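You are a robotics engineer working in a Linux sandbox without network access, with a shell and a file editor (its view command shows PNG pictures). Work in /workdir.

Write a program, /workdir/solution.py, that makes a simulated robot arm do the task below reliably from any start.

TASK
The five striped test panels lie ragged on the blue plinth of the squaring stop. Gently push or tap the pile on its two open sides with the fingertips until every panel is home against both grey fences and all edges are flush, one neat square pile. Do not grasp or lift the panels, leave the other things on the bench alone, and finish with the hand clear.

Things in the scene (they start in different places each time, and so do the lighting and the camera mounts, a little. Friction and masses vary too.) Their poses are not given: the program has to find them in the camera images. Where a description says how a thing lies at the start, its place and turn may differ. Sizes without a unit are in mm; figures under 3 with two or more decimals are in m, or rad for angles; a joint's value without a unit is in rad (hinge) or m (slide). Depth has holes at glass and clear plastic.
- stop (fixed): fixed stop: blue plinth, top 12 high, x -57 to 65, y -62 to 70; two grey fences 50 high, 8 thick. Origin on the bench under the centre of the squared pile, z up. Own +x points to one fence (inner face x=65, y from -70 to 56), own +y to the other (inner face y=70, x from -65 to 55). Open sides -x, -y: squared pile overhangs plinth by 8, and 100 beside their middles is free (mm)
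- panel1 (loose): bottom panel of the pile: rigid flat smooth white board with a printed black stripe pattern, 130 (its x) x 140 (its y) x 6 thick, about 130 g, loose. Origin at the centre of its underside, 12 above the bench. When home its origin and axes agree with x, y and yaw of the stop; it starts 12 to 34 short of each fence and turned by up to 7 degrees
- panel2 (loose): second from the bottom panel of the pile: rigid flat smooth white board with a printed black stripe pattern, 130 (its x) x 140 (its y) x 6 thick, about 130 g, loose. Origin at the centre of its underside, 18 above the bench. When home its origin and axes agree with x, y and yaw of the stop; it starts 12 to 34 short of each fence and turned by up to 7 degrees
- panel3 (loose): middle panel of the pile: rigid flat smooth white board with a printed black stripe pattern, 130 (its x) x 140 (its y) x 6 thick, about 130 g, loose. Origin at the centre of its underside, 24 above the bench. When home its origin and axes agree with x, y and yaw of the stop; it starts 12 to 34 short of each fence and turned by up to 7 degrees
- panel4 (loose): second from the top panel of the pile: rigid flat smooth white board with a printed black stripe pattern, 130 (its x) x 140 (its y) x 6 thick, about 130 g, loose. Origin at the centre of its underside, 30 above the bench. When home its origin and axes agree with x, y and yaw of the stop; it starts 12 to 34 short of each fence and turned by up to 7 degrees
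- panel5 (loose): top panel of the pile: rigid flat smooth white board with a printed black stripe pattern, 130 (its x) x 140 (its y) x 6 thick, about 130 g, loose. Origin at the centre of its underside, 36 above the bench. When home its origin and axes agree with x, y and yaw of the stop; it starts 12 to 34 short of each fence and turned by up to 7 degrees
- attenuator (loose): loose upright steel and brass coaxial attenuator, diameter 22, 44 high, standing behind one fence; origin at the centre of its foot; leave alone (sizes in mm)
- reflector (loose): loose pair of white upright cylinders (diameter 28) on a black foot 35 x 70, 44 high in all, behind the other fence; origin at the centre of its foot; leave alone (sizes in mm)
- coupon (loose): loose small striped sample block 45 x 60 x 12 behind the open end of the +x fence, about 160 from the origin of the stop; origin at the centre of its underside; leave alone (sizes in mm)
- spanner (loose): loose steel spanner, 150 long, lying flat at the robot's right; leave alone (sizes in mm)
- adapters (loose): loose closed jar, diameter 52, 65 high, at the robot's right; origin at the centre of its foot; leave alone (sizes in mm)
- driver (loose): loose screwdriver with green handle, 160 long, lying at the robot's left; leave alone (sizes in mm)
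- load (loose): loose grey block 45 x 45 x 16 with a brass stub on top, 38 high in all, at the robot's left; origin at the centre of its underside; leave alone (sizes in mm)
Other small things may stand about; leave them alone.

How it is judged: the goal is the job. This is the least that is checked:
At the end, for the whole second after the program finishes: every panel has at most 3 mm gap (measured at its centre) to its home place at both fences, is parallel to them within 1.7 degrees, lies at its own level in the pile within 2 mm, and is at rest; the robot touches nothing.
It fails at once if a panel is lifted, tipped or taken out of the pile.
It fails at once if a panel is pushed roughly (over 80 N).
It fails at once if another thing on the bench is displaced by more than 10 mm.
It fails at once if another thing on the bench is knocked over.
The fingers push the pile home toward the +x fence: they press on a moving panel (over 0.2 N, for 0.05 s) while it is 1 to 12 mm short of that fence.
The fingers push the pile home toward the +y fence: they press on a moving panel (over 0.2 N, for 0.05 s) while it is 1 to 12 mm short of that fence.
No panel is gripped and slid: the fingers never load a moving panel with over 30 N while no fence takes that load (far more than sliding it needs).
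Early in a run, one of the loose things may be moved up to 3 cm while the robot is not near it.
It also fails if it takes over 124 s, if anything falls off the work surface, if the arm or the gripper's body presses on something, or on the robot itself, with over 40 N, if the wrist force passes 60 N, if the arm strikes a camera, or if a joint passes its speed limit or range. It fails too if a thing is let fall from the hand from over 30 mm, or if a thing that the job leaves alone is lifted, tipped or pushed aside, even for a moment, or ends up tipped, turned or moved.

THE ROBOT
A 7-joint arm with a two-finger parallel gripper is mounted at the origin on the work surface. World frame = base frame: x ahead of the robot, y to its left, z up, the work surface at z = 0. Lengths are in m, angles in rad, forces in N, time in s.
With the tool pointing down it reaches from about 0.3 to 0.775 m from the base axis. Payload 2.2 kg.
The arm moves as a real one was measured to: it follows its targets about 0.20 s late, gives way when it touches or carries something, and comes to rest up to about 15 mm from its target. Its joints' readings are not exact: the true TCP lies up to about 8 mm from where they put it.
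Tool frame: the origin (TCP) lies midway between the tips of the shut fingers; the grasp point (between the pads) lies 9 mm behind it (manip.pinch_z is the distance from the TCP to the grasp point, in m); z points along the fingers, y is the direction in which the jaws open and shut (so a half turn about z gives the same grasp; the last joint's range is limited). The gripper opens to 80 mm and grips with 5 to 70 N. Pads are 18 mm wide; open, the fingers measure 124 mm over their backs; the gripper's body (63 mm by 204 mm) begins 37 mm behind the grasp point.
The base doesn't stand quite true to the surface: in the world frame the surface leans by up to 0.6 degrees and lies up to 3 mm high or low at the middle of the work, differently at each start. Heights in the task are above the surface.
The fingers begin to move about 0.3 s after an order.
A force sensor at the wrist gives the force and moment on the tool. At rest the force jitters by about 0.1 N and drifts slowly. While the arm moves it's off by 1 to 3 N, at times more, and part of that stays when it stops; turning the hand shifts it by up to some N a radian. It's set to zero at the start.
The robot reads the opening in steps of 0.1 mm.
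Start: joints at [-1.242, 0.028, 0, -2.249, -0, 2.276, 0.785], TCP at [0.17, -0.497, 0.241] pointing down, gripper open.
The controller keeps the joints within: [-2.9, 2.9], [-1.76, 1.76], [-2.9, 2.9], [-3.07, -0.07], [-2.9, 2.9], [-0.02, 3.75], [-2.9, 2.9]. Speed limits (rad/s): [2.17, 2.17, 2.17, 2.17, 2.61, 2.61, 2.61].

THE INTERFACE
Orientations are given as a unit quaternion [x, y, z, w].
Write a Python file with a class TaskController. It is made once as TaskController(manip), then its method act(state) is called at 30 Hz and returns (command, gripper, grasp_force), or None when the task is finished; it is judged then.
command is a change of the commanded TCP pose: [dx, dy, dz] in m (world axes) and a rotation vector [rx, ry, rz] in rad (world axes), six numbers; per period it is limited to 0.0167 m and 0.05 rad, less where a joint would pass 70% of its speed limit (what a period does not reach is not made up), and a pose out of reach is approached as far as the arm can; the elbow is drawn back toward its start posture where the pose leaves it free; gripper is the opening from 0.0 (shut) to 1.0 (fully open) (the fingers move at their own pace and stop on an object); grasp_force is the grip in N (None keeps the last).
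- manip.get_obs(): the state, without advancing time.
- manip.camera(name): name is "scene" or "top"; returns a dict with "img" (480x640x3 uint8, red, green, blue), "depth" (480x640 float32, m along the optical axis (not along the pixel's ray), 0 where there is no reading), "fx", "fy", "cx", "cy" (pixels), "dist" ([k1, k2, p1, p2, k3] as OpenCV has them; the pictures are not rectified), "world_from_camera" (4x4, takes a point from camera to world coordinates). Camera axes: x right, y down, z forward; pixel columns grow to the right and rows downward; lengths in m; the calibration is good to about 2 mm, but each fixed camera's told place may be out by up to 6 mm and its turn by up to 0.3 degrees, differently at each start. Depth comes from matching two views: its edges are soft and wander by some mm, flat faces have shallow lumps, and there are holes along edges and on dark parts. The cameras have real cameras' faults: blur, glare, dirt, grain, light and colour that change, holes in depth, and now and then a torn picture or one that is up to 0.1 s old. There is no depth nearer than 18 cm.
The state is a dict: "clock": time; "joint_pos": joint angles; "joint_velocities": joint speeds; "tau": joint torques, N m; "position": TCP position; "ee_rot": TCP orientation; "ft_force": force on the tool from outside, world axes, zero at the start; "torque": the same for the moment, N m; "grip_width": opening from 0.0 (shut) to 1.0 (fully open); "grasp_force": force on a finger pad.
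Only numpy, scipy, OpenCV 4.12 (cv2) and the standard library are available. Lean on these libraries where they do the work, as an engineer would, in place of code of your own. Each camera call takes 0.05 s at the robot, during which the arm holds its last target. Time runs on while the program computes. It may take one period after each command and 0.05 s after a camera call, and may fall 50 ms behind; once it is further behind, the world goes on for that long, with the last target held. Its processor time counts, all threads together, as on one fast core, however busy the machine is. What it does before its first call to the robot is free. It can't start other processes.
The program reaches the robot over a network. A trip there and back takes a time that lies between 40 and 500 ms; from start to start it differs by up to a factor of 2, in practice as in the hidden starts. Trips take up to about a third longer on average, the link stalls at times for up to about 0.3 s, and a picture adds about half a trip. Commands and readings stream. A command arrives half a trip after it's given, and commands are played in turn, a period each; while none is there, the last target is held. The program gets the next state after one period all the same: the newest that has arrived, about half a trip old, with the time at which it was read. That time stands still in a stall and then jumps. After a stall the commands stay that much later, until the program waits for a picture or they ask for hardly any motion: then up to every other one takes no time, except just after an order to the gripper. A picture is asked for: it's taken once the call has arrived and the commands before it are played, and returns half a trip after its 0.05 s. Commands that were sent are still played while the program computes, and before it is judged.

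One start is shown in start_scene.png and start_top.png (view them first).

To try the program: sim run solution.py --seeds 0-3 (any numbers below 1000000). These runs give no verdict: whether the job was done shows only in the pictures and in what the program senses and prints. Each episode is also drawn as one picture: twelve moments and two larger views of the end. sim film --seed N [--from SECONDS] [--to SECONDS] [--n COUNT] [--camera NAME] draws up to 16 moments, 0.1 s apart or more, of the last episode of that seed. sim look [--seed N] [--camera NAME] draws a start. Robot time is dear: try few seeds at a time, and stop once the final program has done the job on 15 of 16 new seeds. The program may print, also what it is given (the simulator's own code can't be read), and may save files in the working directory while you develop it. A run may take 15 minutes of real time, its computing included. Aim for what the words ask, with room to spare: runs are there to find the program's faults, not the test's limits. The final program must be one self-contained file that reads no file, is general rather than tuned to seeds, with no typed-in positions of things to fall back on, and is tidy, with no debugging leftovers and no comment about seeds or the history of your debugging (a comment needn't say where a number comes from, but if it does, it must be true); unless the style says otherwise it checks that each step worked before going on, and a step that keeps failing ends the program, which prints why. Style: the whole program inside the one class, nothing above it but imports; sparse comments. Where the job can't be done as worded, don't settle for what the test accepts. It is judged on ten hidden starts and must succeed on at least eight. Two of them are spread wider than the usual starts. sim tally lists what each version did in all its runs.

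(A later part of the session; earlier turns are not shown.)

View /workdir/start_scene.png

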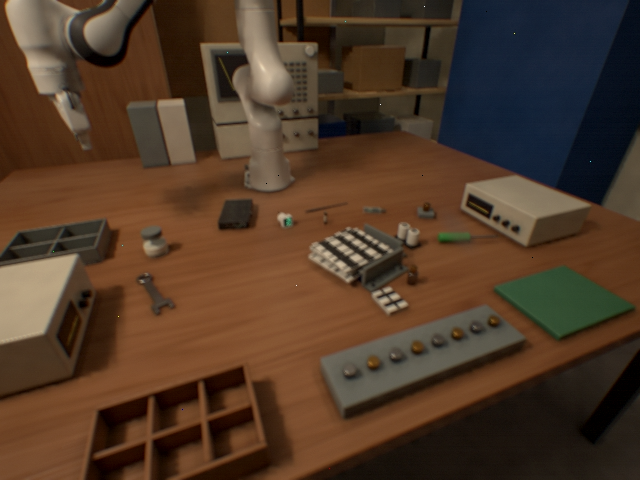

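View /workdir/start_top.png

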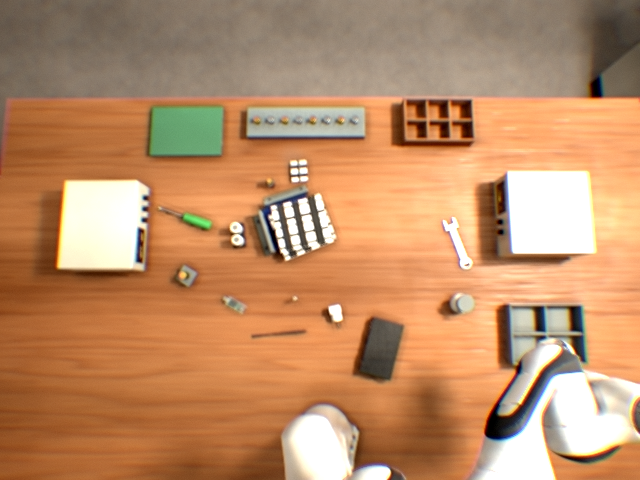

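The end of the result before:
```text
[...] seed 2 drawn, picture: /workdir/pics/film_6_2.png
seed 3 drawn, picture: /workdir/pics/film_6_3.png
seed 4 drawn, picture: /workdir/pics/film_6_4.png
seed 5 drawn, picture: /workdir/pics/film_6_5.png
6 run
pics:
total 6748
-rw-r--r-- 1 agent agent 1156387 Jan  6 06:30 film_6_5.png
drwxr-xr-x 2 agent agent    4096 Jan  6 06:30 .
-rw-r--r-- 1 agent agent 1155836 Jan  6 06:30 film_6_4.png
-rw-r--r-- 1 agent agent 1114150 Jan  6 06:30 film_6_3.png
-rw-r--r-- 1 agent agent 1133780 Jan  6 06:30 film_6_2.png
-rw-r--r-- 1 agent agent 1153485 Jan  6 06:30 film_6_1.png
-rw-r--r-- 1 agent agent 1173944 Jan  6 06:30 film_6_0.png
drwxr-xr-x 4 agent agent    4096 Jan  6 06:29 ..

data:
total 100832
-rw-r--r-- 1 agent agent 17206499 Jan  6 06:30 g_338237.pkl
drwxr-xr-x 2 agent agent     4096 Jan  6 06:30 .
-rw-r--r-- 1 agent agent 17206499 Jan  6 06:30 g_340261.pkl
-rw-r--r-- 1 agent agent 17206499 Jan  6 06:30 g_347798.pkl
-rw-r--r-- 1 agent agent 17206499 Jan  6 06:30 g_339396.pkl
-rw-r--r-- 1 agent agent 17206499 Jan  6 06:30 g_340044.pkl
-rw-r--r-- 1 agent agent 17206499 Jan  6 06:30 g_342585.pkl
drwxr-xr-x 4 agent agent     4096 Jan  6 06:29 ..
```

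```bash
cd /workdir; cd data; mv g_347798.pkl s0.pkl; mv g_340044.pkl s1.pkl; mv g_339396.pkl s2.pkl; mv g_342585.pkl s3.pkl; mv g_338237.pkl s4.pkl; mv g_340261.pkl s5.pkl; cd ..
cat > viz.py <<'E'
import numpy as np, cv2, pickle
def cloud(c,depth=None):
    K=np.array([[c['fx'],0,c['cx']],[0,c['fy'],c['cy']],[0,0,1]])
    u,v=np.meshgrid(np.arange(640.),np.arange(480.))
    r=cv2.undistortPoints(np.stack([u,v],-1).reshape(-1,1,2),K,c['dist']).reshape(480,640,2)
    d=c['depth'] if depth is None else depth
    P=np.dstack([r*d[...,None],d]); T=c['world_from_camera']
    return P@T[:3,:3].T+T[:3,3]
def proj(c,P):
    K=np.array([[c['fx'],0,c['cx']],[0,c['fy'],c['cy']],[0,0,1]])
    T=np.linalg.inv(c['world_from_camera'])
    return cv2.projectPoints(np.array(P,float).reshape(-1,3),cv2.Rodrigues(T[:3,:3])[0],T[:3,3],K,c['dist'])[0].reshape(-1,2)
if __name__=='__main__':
  for grp in (0,1):
    rows=[]
    for s in range(3*grp,3*grp+3):
        d=pickle.load(open(f'data/s{s}.pkl','rb')); row=[]
        for n in ('top','scene'):
            c=d[n][0]; P=cloud(c); z=np.where(c['depth']>0,P[...,2],np.nan)
            u,v=proj(c,[.55,0.03,.02])[0].astype(int)
            sl=np.s_[v-75:v+75,u-75:u+75]
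            h=cv2.applyColorMap(np.clip((np.nan_to_num(z)+.01)/.07*255,0,255).astype(np.uint8),cv2.COLORMAP_TURBO); h[np.isnan(z)]=0
            row+=[cv2.resize(c['img'][sl][...,::-1],None,fx=3,fy=3,interpolation=cv2.INTER_CUBIC),cv2.resize(h[sl],None,fx=3,fy=3,interpolation=cv2.INTER_NEAREST)]
        rows.append(np.hstack(row))
    cv2.imwrite(f'v{grp}.png',np.vstack(rows))
E
python3 viz.py
```

View /workdir/v0.png

View /workdir/v1.png

View /workdir/pics/film_6_1.png

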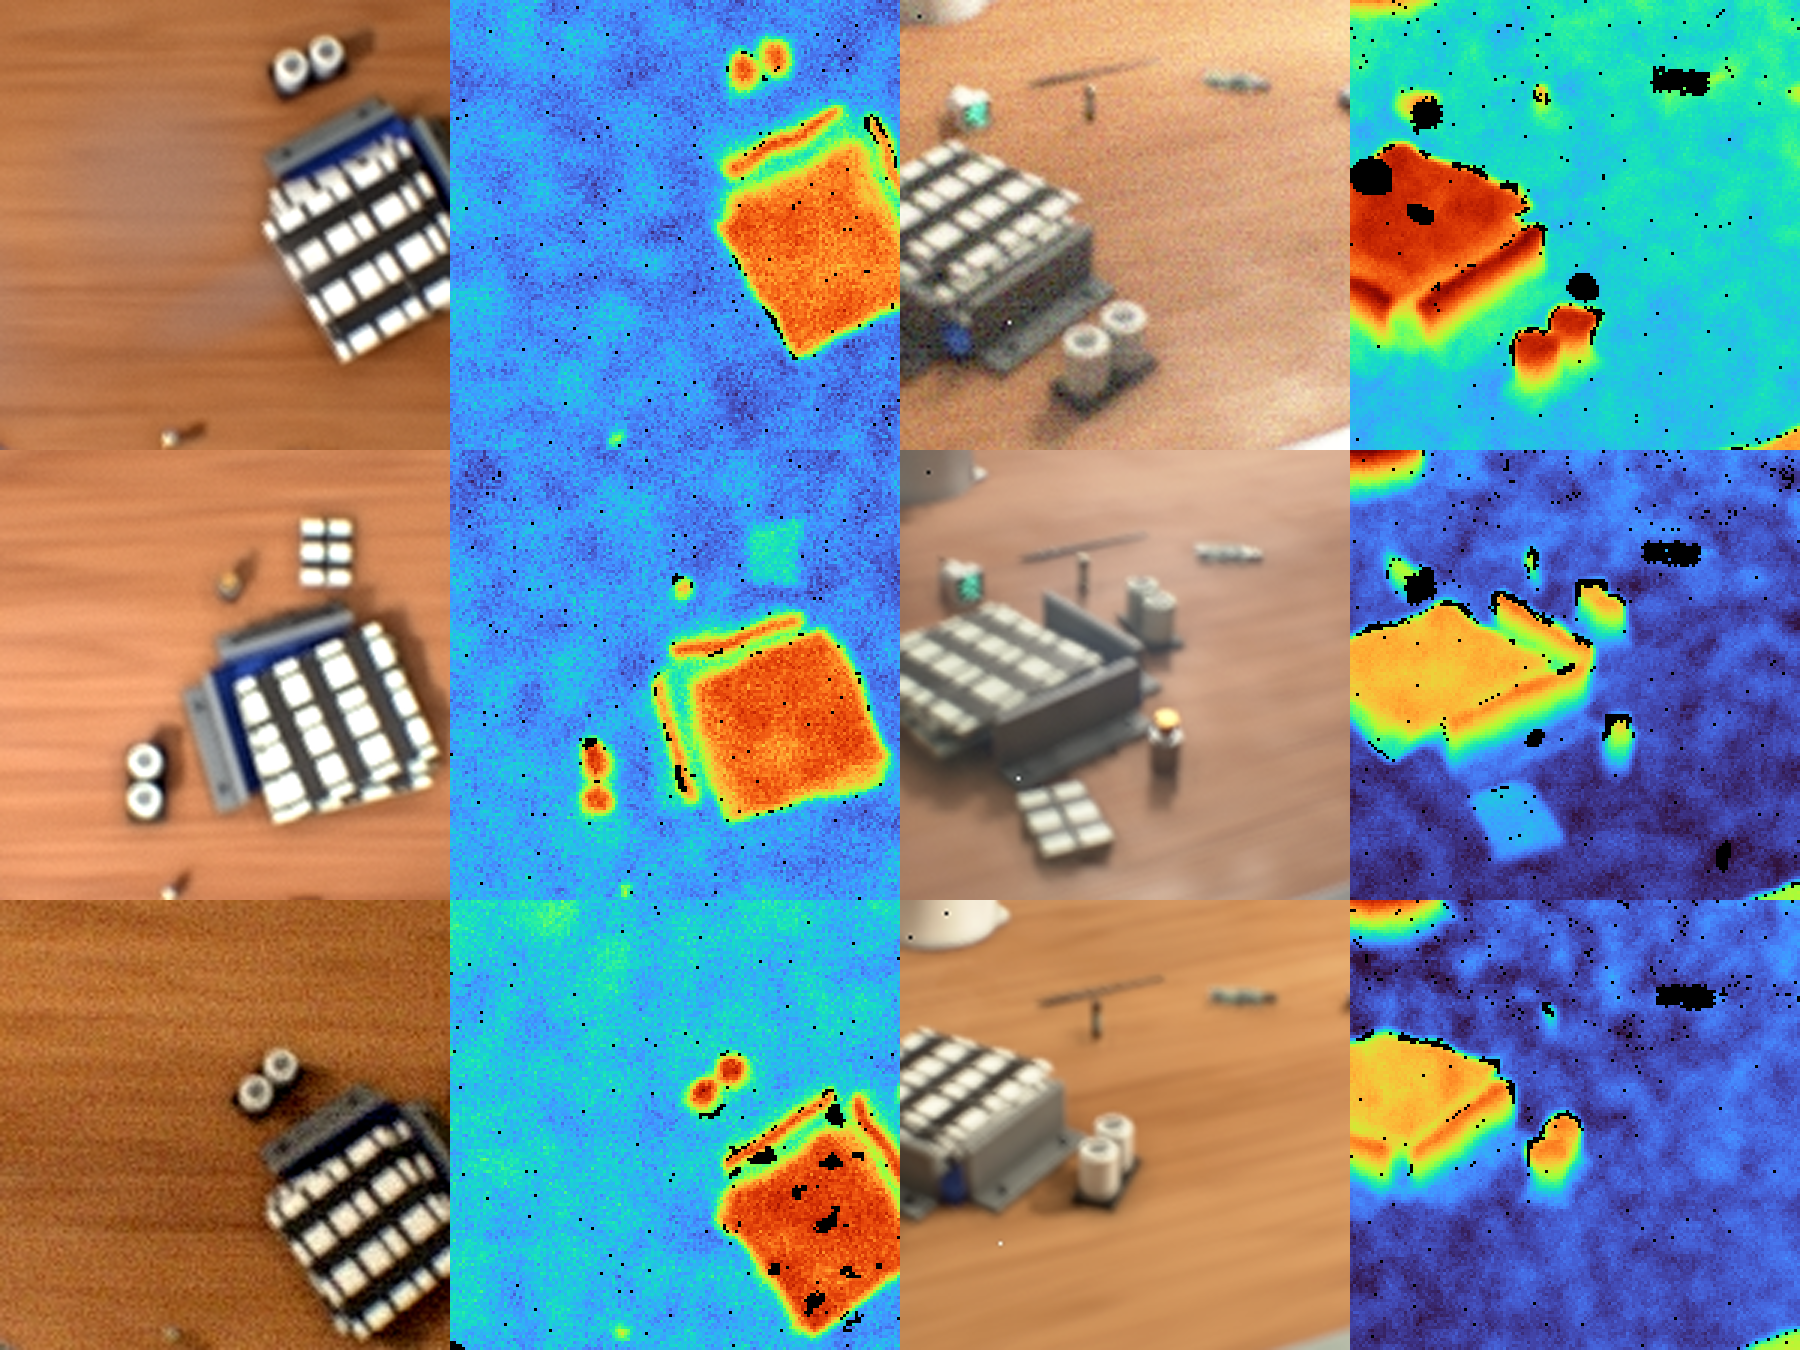

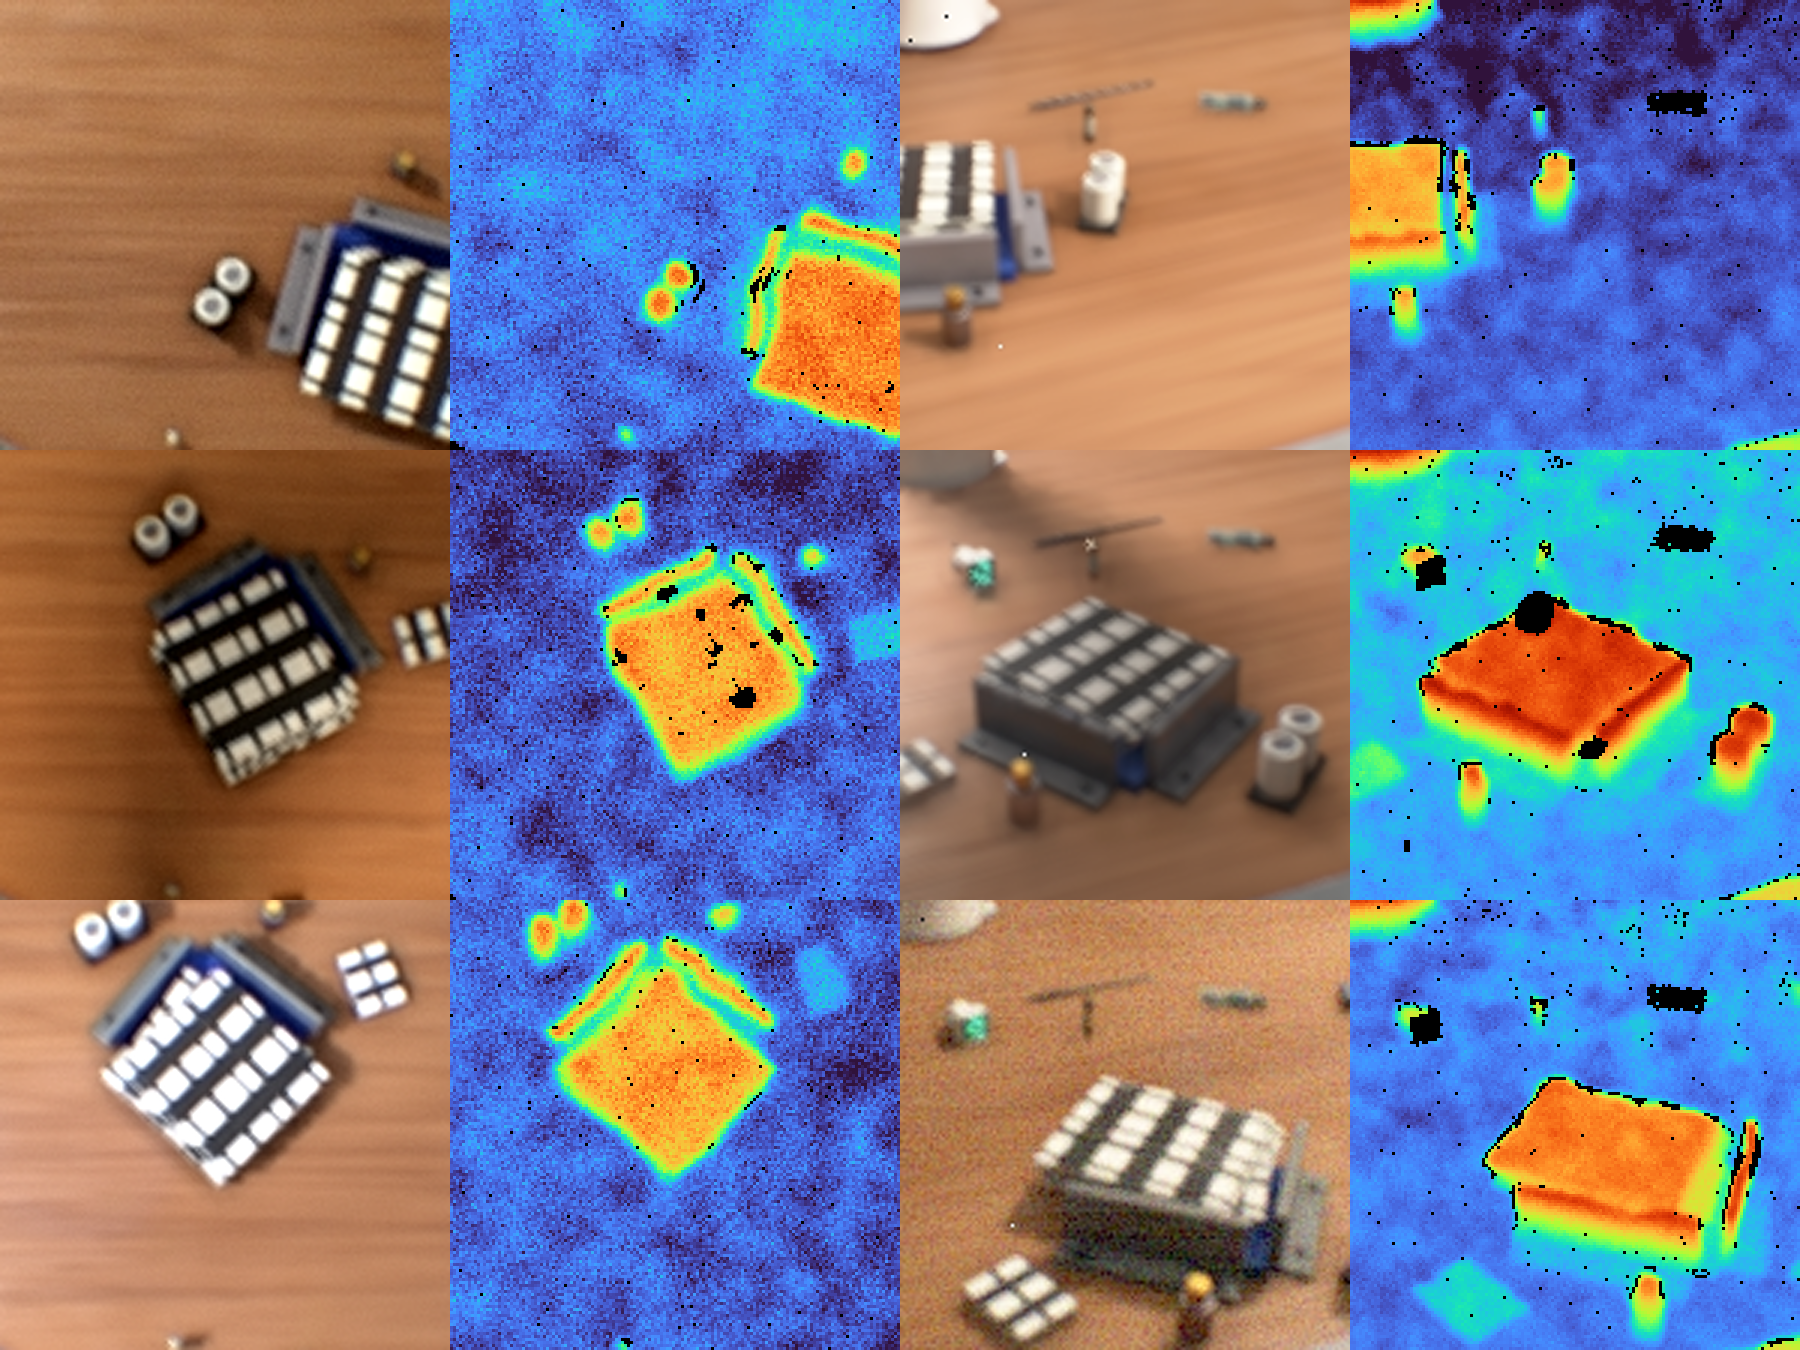

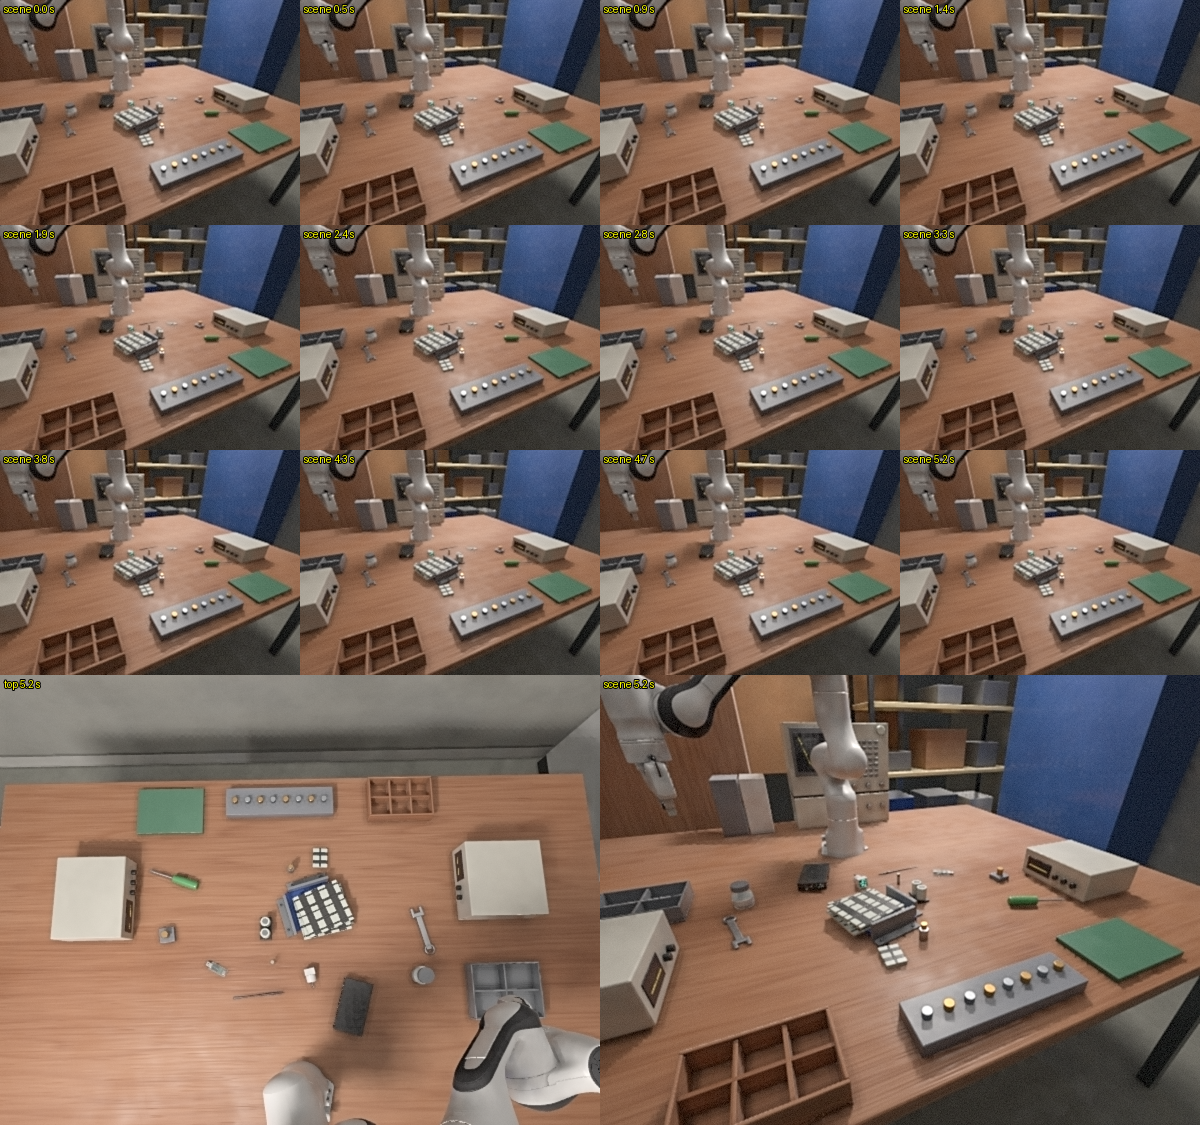

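```bash
cd /workdir; cat > per.py <<'E'
import numpy as np, cv2, pickle, time
from scipy import ndimage, optimize
from viz import proj
class P:
    CELL=0.003
    def survey(self, shots):
        cam=shots[0]
        K=np.array([[cam['fx'],0,cam['cx']],[0,cam['fy'],cam['cy']],[0,0,1.]])
        T=np.asarray(cam['world_from_camera'])
        stack=np.sort(np.stack([s['depth'] for s in shots]),axis=0)
        n=(stack>0).sum(0)
        lo=np.minimum(len(shots)-n+(n-1)//2,len(shots)-1); hi=np.minimum(len(shots)-n+n//2,len(shots)-1)
        depth=(np.take_along_axis(stack,lo[None],0)[0]+np.take_along_axis(stack,hi[None],0)[0])/2
        uv=np.stack(np.meshgrid(np.arange(640.),np.arange(480.)),-1)
        rays=cv2.undistortPoints(uv.reshape(-1,1,2),K,cam['dist']).reshape(480,640,2)
        pts=np.dstack([rays*depth[...,None],depth])@T[:3,:3].T+T[:3,3]
        valid=n>0
        near=valid&(abs(pts[...,0]-.5)<.28)&(abs(pts[...,1])<.4)&(abs(pts[...,2])<.03)
        b=pts[near][::5]; A=np.c_[b[:,:2],np.ones(len(b))]
        plane=np.array([0,0,np.median(b[:,2])])
        for tol in (.012,.006,.004,.004):
            k=abs(b[:,2]-A@plane)<tol
            plane=np.linalg.lstsq(A[k],b[k,2],rcond=None)[0]
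        h=pts[...,2]-pts[...,:2]@plane[:2]-plane[2]
        idx=ndimage.distance_transform_edt(~valid,return_distances=False,return_indices=True)
        self.h=h[tuple(idx)].astype(np.float32); self.valid=valid
        self.plane=plane; self.K=K; self.dist=cam['dist']; self.Ti=np.linalg.inv(T); self.pts=pts
    def pix(self,xy,z):
        p=np.c_[xy.reshape(-1,2),xy.reshape(-1,2)@self.plane[:2]+self.plane[2]+z]
        return cv2.projectPoints(p,cv2.Rodrigues(self.Ti[:3,:3])[0],self.Ti[:3,3],self.K,self.dist)[0].reshape(xy.shape)
    def heights(self,xy,z=.045):
        uv=self.pix(xy,z)
        return ndimage.map_coordinates(self.h,[uv[...,1],uv[...,0]],order=1,mode='nearest')
    @staticmethod
    def rot(a): return np.array([[np.cos(a),-np.sin(a)],[np.sin(a),np.cos(a)]])
    def find(self):
        c=self.CELL
        grid=np.stack(np.meshgrid(np.arange(.15,.95,c),np.arange(-.5,.5,c),indexing='ij'),-1)
        H=np.clip(self.heights(grid),0,.06).astype(np.float32)
        r=np.arange(-45,46)*c; loc=np.stack(np.meshgrid(r,r,indexing='ij'),-1)
        res=[]
        zones=[(66,72,-66,52,42,6),(-61,51,71,77,42,6),(82,96,-66,70,3,1),(-61,66,87,100,3,1),(55,60,-60,50,18,4),(-55,45,60,65,18,4),
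               (-70,25,-75,30,42,.5),(-130,-115,-60,20,0,1),(-60,20,-134,-120,0,1)]
        for yaw in np.radians(np.arange(-180,180,4)):
            q=loc@self.rot(yaw)*1000
            t=np.zeros(q.shape[:2],np.float32); w=t.copy()
            for x0,x1,y0,y1,z,wt in zones:
                m=(q[...,0]>=x0)&(q[...,0]<=x1)&(q[...,1]>=y0)&(q[...,1]<=y1)
                t[m]=z/1000; w[m]=wt
            cost=(cv2.matchTemplate(H*H,w,cv2.TM_CCORR)-2*cv2.matchTemplate(H,w*t,cv2.TM_CCORR)+(w*t*t).sum())/w.sum()
            i,j=np.unravel_index(cost.argmin(),cost.shape)
            res.append((np.sqrt(cost[i,j]),*grid[i+45,j+45],yaw))
        res=np.array(sorted(res)); best=res[0]
        other=res[abs((res[:,3]-best[3]+np.pi)%(2*np.pi)-np.pi)>.5][0]
        s=np.linspace(-1,1,30)
        ridge=np.r_[np.c_[np.full(30,.069),-.007+.058*s],np.c_[-.005+.055*s,np.full(30,.074)]]
        out=np.repeat(np.eye(2),30,0)
        offs=np.array([-.009,-.002,0,.002,.009]); wts=np.array([-1.5,1,1,1,-1.5])
        L=ridge[None]+offs[:,None,None]*out
        def f(p): return -wts@self.heights(L@self.rot(p[2]/100).T+p[:2]/1000).mean(1)*1000/3
        x0=best[1:]*[1000,1000,100]
        o=optimize.minimize(f,x0,method='Nelder-Mead',options=dict(initial_simplex=x0+np.r_[np.zeros((1,3)),2*np.eye(3)],xatol=.05,fatol=.01))
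        return o.x/[1000,1000,100],best,other,-o.fun
if __name__=='__main__':
    tiles=[]
    for s in range(6):
        d=pickle.load(open(f'data/s{s}.pkl','rb'))['top']; p=P()
        for sh in [[x] for x in d]+[d[:3]]:
            t=time.time(); p.survey(sh); pose,b,o,sc=p.find()
            print(s,(pose*[1000,1000,57.3]).round(1),(b*[1000,1000,1000,57.3]).round(1),round(o[0]*1000,1),round(sc,1),p.plane.round(4),round(time.time()-t,2))
        r=np.arange(-.18,.12,.0005); loc=np.stack(np.meshgrid(r,r[::-1]),-1)
        uv=p.pix(loc@p.rot(pose[2]).T+pose[:2],.048).astype(np.float32)
        im=cv2.remap(np.mean([x['img'] for x in d],0).astype(np.uint8)[...,::-1],uv[...,0],uv[...,1],cv2.INTER_CUBIC)
        f=lambda x,y:(int((x+180)*2),int((120-y)*2))
        for a in [(65,-70,73,56),(-65,70,55,78),(-65,-70,65,70)]: cv2.rectangle(im,f(*a[:2]),f(*a[2:]),(0,255,0),1)
        tiles.append(im)
    cv2.imwrite('v0.png',np.vstack([np.hstack(tiles[:3]),np.hstack(tiles[3:])]))
E
python3 per.py
```

View /workdir/v0.png

```text
0 [ 561.9 -108.4  -63.4] [   4.8  561.  -107.   -64. ] 9.0 17.1 [-0.0009  0.007   0.003 ] 0.61
0 [ 559.  -108.6  -63.6] [   4.8  558.  -107.   -64. ] 9.2 16.7 [-0.0009  0.0069  0.003 ] 0.45
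0 [ 562.  -107.5  -64.1] [   3.9  561.  -107.   -64. ] 9.0 18.3 [-0.0008  0.007   0.003 ] 0.44
0 [ 563.1 -108.7  -64.6] [   4.3  561.  -107.   -64. ] 8.5 17.2 [-0.0007  0.0071  0.003 ] 0.44
0 [ 561.7 -107.7  -63.9] [   3.9  561.  -107.   -64. ] 8.9 17.2 [-0.0009  0.0071  0.003 ] 0.49
1 [511.9 -35.6  14.8] [  5.4 510.  -35.   16. ] 9.1 18.4 [-0.009   0.0056  0.0083] 0.44
1 [513.2 -37.9  16.2] [  5.9 513.  -38.   16. ] 8.2 18.2 [-0.0095  0.0047  0.0085] 0.44
1 [513.9 -36.8  15.3] [  5.5 513.  -38.   16. ] 8.4 17.7 [-0.0093  0.0049  0.0085] 0.48
1 [513.3 -35.6  15.4] [  5.6 513.  -35.   16. ] 8.5 17.8 [-0.0098  0.005   0.0086] 0.44
1 [512.9 -36.8  15.4] [  5.5 513.  -38.   16. ] 8.4 18.1 [-0.0092  0.0051  0.0084] 0.48
2 [ 485.  -105.4  -55. ] [   4.8  483.  -104.   -56. ] 8.0 19.2 [0.0045 0.0074 0.0057] 0.47
2 [ 484.9 -106.1  -54.3] [   5.1  486.  -107.   -56. ] 8.8 18.7 [0.0051 0.0074 0.0055] 0.44
2 [ 484.4 -106.2  -55.2] [   5.5  483.  -104.   -56. ] 9.2 18.2 [0.0043 0.0076 0.0058] 0.44
2 [ 483.7 -105.5  -54.3] [   4.5  483.  -104.   -56. ] 8.1 18.9 [0.0053 0.0078 0.0054] 0.44
2 [ 484.9 -105.8  -54.3] [   4.8  483.  -104.   -56. ] 8.5 18.8 [0.0047 0.0075 0.0056] 0.46
3 [ 475.7 -121.   -12. ] [   6.6  474.  -122.   -12. ] 8.5 15.3 [ 0.0085 -0.0007 -0.0038] 0.45
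3 [ 476.4 -122.2  -15.2] [   6.9  477.  -122.   -16. ] 8.8 15.9 [ 0.0079 -0.0005 -0.0035] 0.44
3 [ 475.6 -122.6  -14.9] [   6.3  474.  -122.   -16. ] 8.7 15.4 [ 0.0089 -0.0007 -0.0041] 0.44
3 [ 476.5 -122.3  -16.3] [   7.  477. -122.  -16.] 8.9 14.5 [ 0.0088 -0.0005 -0.0039] 0.45
3 [ 476.1 -121.4  -15.5] [   6.3  477.  -122.   -16. ] 8.6 15.6 [ 0.0084 -0.0007 -0.0038] 0.47
4 [ 5.784e+02 -4.000e-01 -5.880e+01] [  4.6 576.    1.  -60. ] 8.9 16.4 [-0.009  -0.0021  0.0016] 0.44
4 [ 5.76e+02 -2.00e-01 -5.89e+01] [  4.8 576.    1.  -60. ] 9.1 17.5 [-0.0084 -0.0019  0.0013] 0.44
4 [578.1  -0.6 -60.5] [  4.6 576.   -2.  -60. ] 9.0 17.0 [-0.0091 -0.0028  0.0016] 0.43
4 [ 5.766e+02 -1.000e-01 -6.000e+01] [  4.2 576.    1.  -60. ] 8.7 18.1 [-0.0077 -0.0026  0.001 ] 0.44
4 [ 5.776e+02 -5.000e-01 -5.940e+01] [  4.2 576.    1.  -60. ] 8.8 16.9 [-0.0089 -0.0022  0.0015] 0.47
5 [631.7  37.  -40.8] [  4.2 630.   37.  -40. ] 8.9 17.0 [-0.0003  0.0081 -0.0022] 0.44
5 [631.2  40.6 -41.6] [  4.8 630.   40.  -40. ] 8.7 16.1 [ 0.0002  0.0078 -0.0024] 0.44
5 [631.8  41.  -40.2] [  3.7 630.   40.  -40. ] 8.1 18.0 [-0.0007  0.0088 -0.002 ] 0.43
5 [629.6  41.1 -40.4] [  4.3 627.   40.  -40. ] 8.4 17.3 [-0.0002  0.008  -0.0022] 0.43
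5 [631.9  39.8 -40.6] [  3.8 630.   40.  -40. ] 8.4 16.3 [-0.0004  0.0081 -0.0022] 0.47
```

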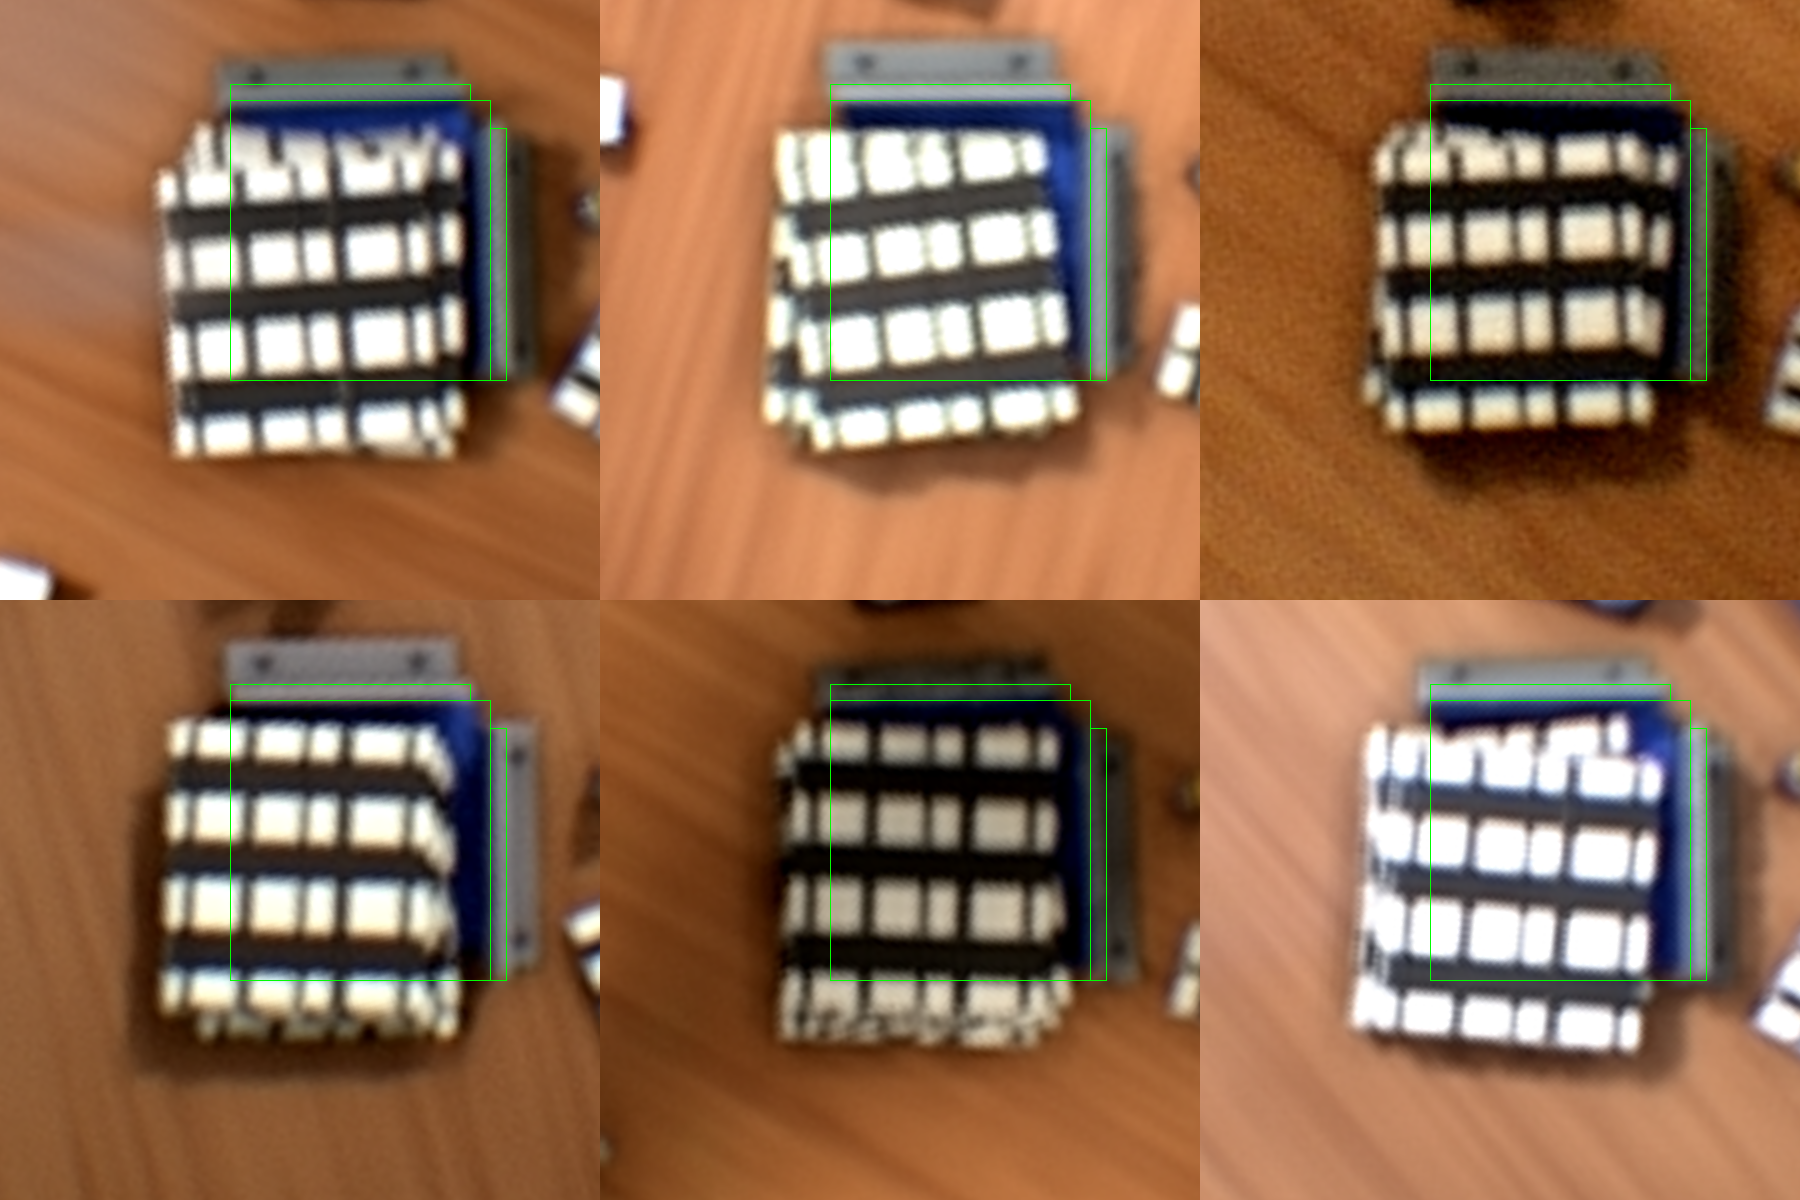

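```bash
cd /workdir; python3 - <<'E'
src=open('per.py').read().split("if __name__")[0].replace("from viz import proj\n","")
src+='''
from scipy.spatial.transform import Rotation as Rot
class TaskController(P):
    def __init__(s,manip):
        s.m=manip; s.job=s.run(); s.log=[]; s.tag=''; s.grip=.75; s.cp=None
    def act(s,st):
        s.st=st; s.p=np.array(st['position']); s.R=Rot.from_quat(st['ee_rot']); s.F=np.array(st['ft_force'])
        if s.cp is None:
            s.cp=s.p.copy(); s.cR=s.R; s.rp=s.p.copy(); s.rR=s.R; s.bp=np.zeros(3); s.bR=np.zeros(3)
        try: next(s.job)
        except StopIteration:
            pickle.dump(s.log,open('/workdir/data/log.pkl','wb')); return None
        p=s.rp+s.bp; R=Rot.from_rotvec(s.bR)*s.rR
        c=np.r_[p-s.cp,(R*s.cR.inv()).as_rotvec()]; s.cp=p; s.cR=R
        s.log.append((s.tag,st['clock'],s.p,s.rp.copy(),p,(s.R*s.rR.inv()).as_rotvec(),s.bR.copy(),s.F,st['torque'],st['joint_pos']))
        return c,s.grip,None
    def trim(s,free=None):
        e=s.rp-s.p
        if free is not None: e=e-free*(e@free)
        s.bp+=e*.9/30; s.bR+=(s.rR*s.R.inv()).as_rotvec()*.9/30
    def glide(s,p,R,v=.25,w=.9):
        p0,R0=s.rp.copy(),s.rR; rv=(R*R0.inv()).as_rotvec()
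        n=int(30*max(.4,1.5*np.linalg.norm(p-p0)/v,1.5*np.linalg.norm(rv)/w))
        for i in range(1,n+1):
            u=i/n; u=u*u*(3-2*u); s.rp=p0+u*(p-p0); s.rR=Rot.from_rotvec(u*rv)*R0; yield
    def wait(s,t,trim=False):
        for i in range(int(t*30)):
            if trim: s.trim()
            yield
    def creep(s,d,v,f,dist):
        F0=s.F.copy(); p0=s.p.copy()
        while -(s.F-F0)@d<f and (s.rp-p0)@d<dist:
            s.rp=s.rp+d*v/30; s.trim(d); yield
    def run(s):
        s.survey([s.m.camera('top') for i in range(3)]); pose=s.find()[0]; print(pose,s.plane)
        yield
        def W(x,y,z):
            q=s.rot(pose[2])@[x,y]+pose[:2]; return np.r_[q,q@s.plane[:2]+s.plane[2]+z]
        for ax,(x,y) in enumerate([(-.135,-.015),(0,-.14)]):
            a=pose[2]+ax*np.pi/2; d=np.array([np.cos(a),np.sin(a),0]); R=Rot.from_euler('xz',[np.pi,a])
            s.tag='go'; yield from s.glide(W(x,y,.11),R)
            yield from s.wait(1); s.tag='trim'; yield from s.wait(1.5,True)
            s.tag='down'; yield from s.glide(W(x,y,.025),R,.1)
            yield from s.wait(.7); s.tag='trim'; yield from s.wait(1.5,True)
            s.tag='touch'; yield from s.creep(np.array([0,0,-1.]),.008,4,.05)
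            s.tag='hold'; yield from s.wait(1)
            z=s.p[2]; print('bench',z,W(x,y,0)[2],s.F)
            s.tag='up'; yield from s.glide(np.r_[W(x,y,0)[:2],z+.010],R,.05)
            yield from s.wait(.7); s.tag='trim'; yield from s.wait(2,True)
            s.tag='push'; yield from s.creep(d,.010,11,.09)
            s.tag='hold'; yield from s.wait(1.5)
            print('end',(s.p[:2]-pose[:2])@s.rot(pose[2]),s.F)
            s.tag='back'; yield from s.glide(s.rp-.035*d,R,.04); yield from s.wait(.7)
            s.tag='up'; yield from s.glide(s.rp+[0,0,.1],R,.15)
        s.tag='away'; yield from s.glide(np.array([.3,-.35,.24]),Rot.from_euler('xz',[np.pi,0])); yield from s.wait(1)
        pickle.dump([s.m.camera(c) for c in ('top','top','top','scene')],open('/workdir/data/end.pkl','wb'))
'''
open('exp1.py','w').write(src)
E
sim run exp1.py --seeds 1; python3 -c "import matplotlib; print(matplotlib.__version__)"
```

```text
seed 1: ran (69.38 s, 0.47 s of it while the program computed)
  peaks (forces smoothed over 0.04 s; joint_speed as a share of its limit): {'wrist_N': 14.09, 'joint_speed': 0.37}
  printed:
    [ 0.51309861 -0.03689716  0.27002366] [-0.00908524  0.00514035  0.00820422]
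    bench 0.0038651945924422955 0.004239221875115357 [-1.92454779  6.31031157  5.54704862]
    end [-0.06740753 -0.01507196] [-8.58865356  3.15356866  3.43606194]
    bench 0.003489289846038565 0.0023200700435217353 [-8.54824426  7.3442441   7.73850924]
    end [-0.00107583 -0.09344626] [-3.88509307 -7.36523229  0.30558749]
seed 1 drawn, picture: /workdir/pics/film_7_1.png
1 run
Traceback (most recent call last):
  File "<string>", line 1, in <module>
    import matplotlib; print(matplotlib.__version__)
    ^^^^^^^^^^^^^^^^^
ModuleNotFoundError: No module named 'matplotlib'
```

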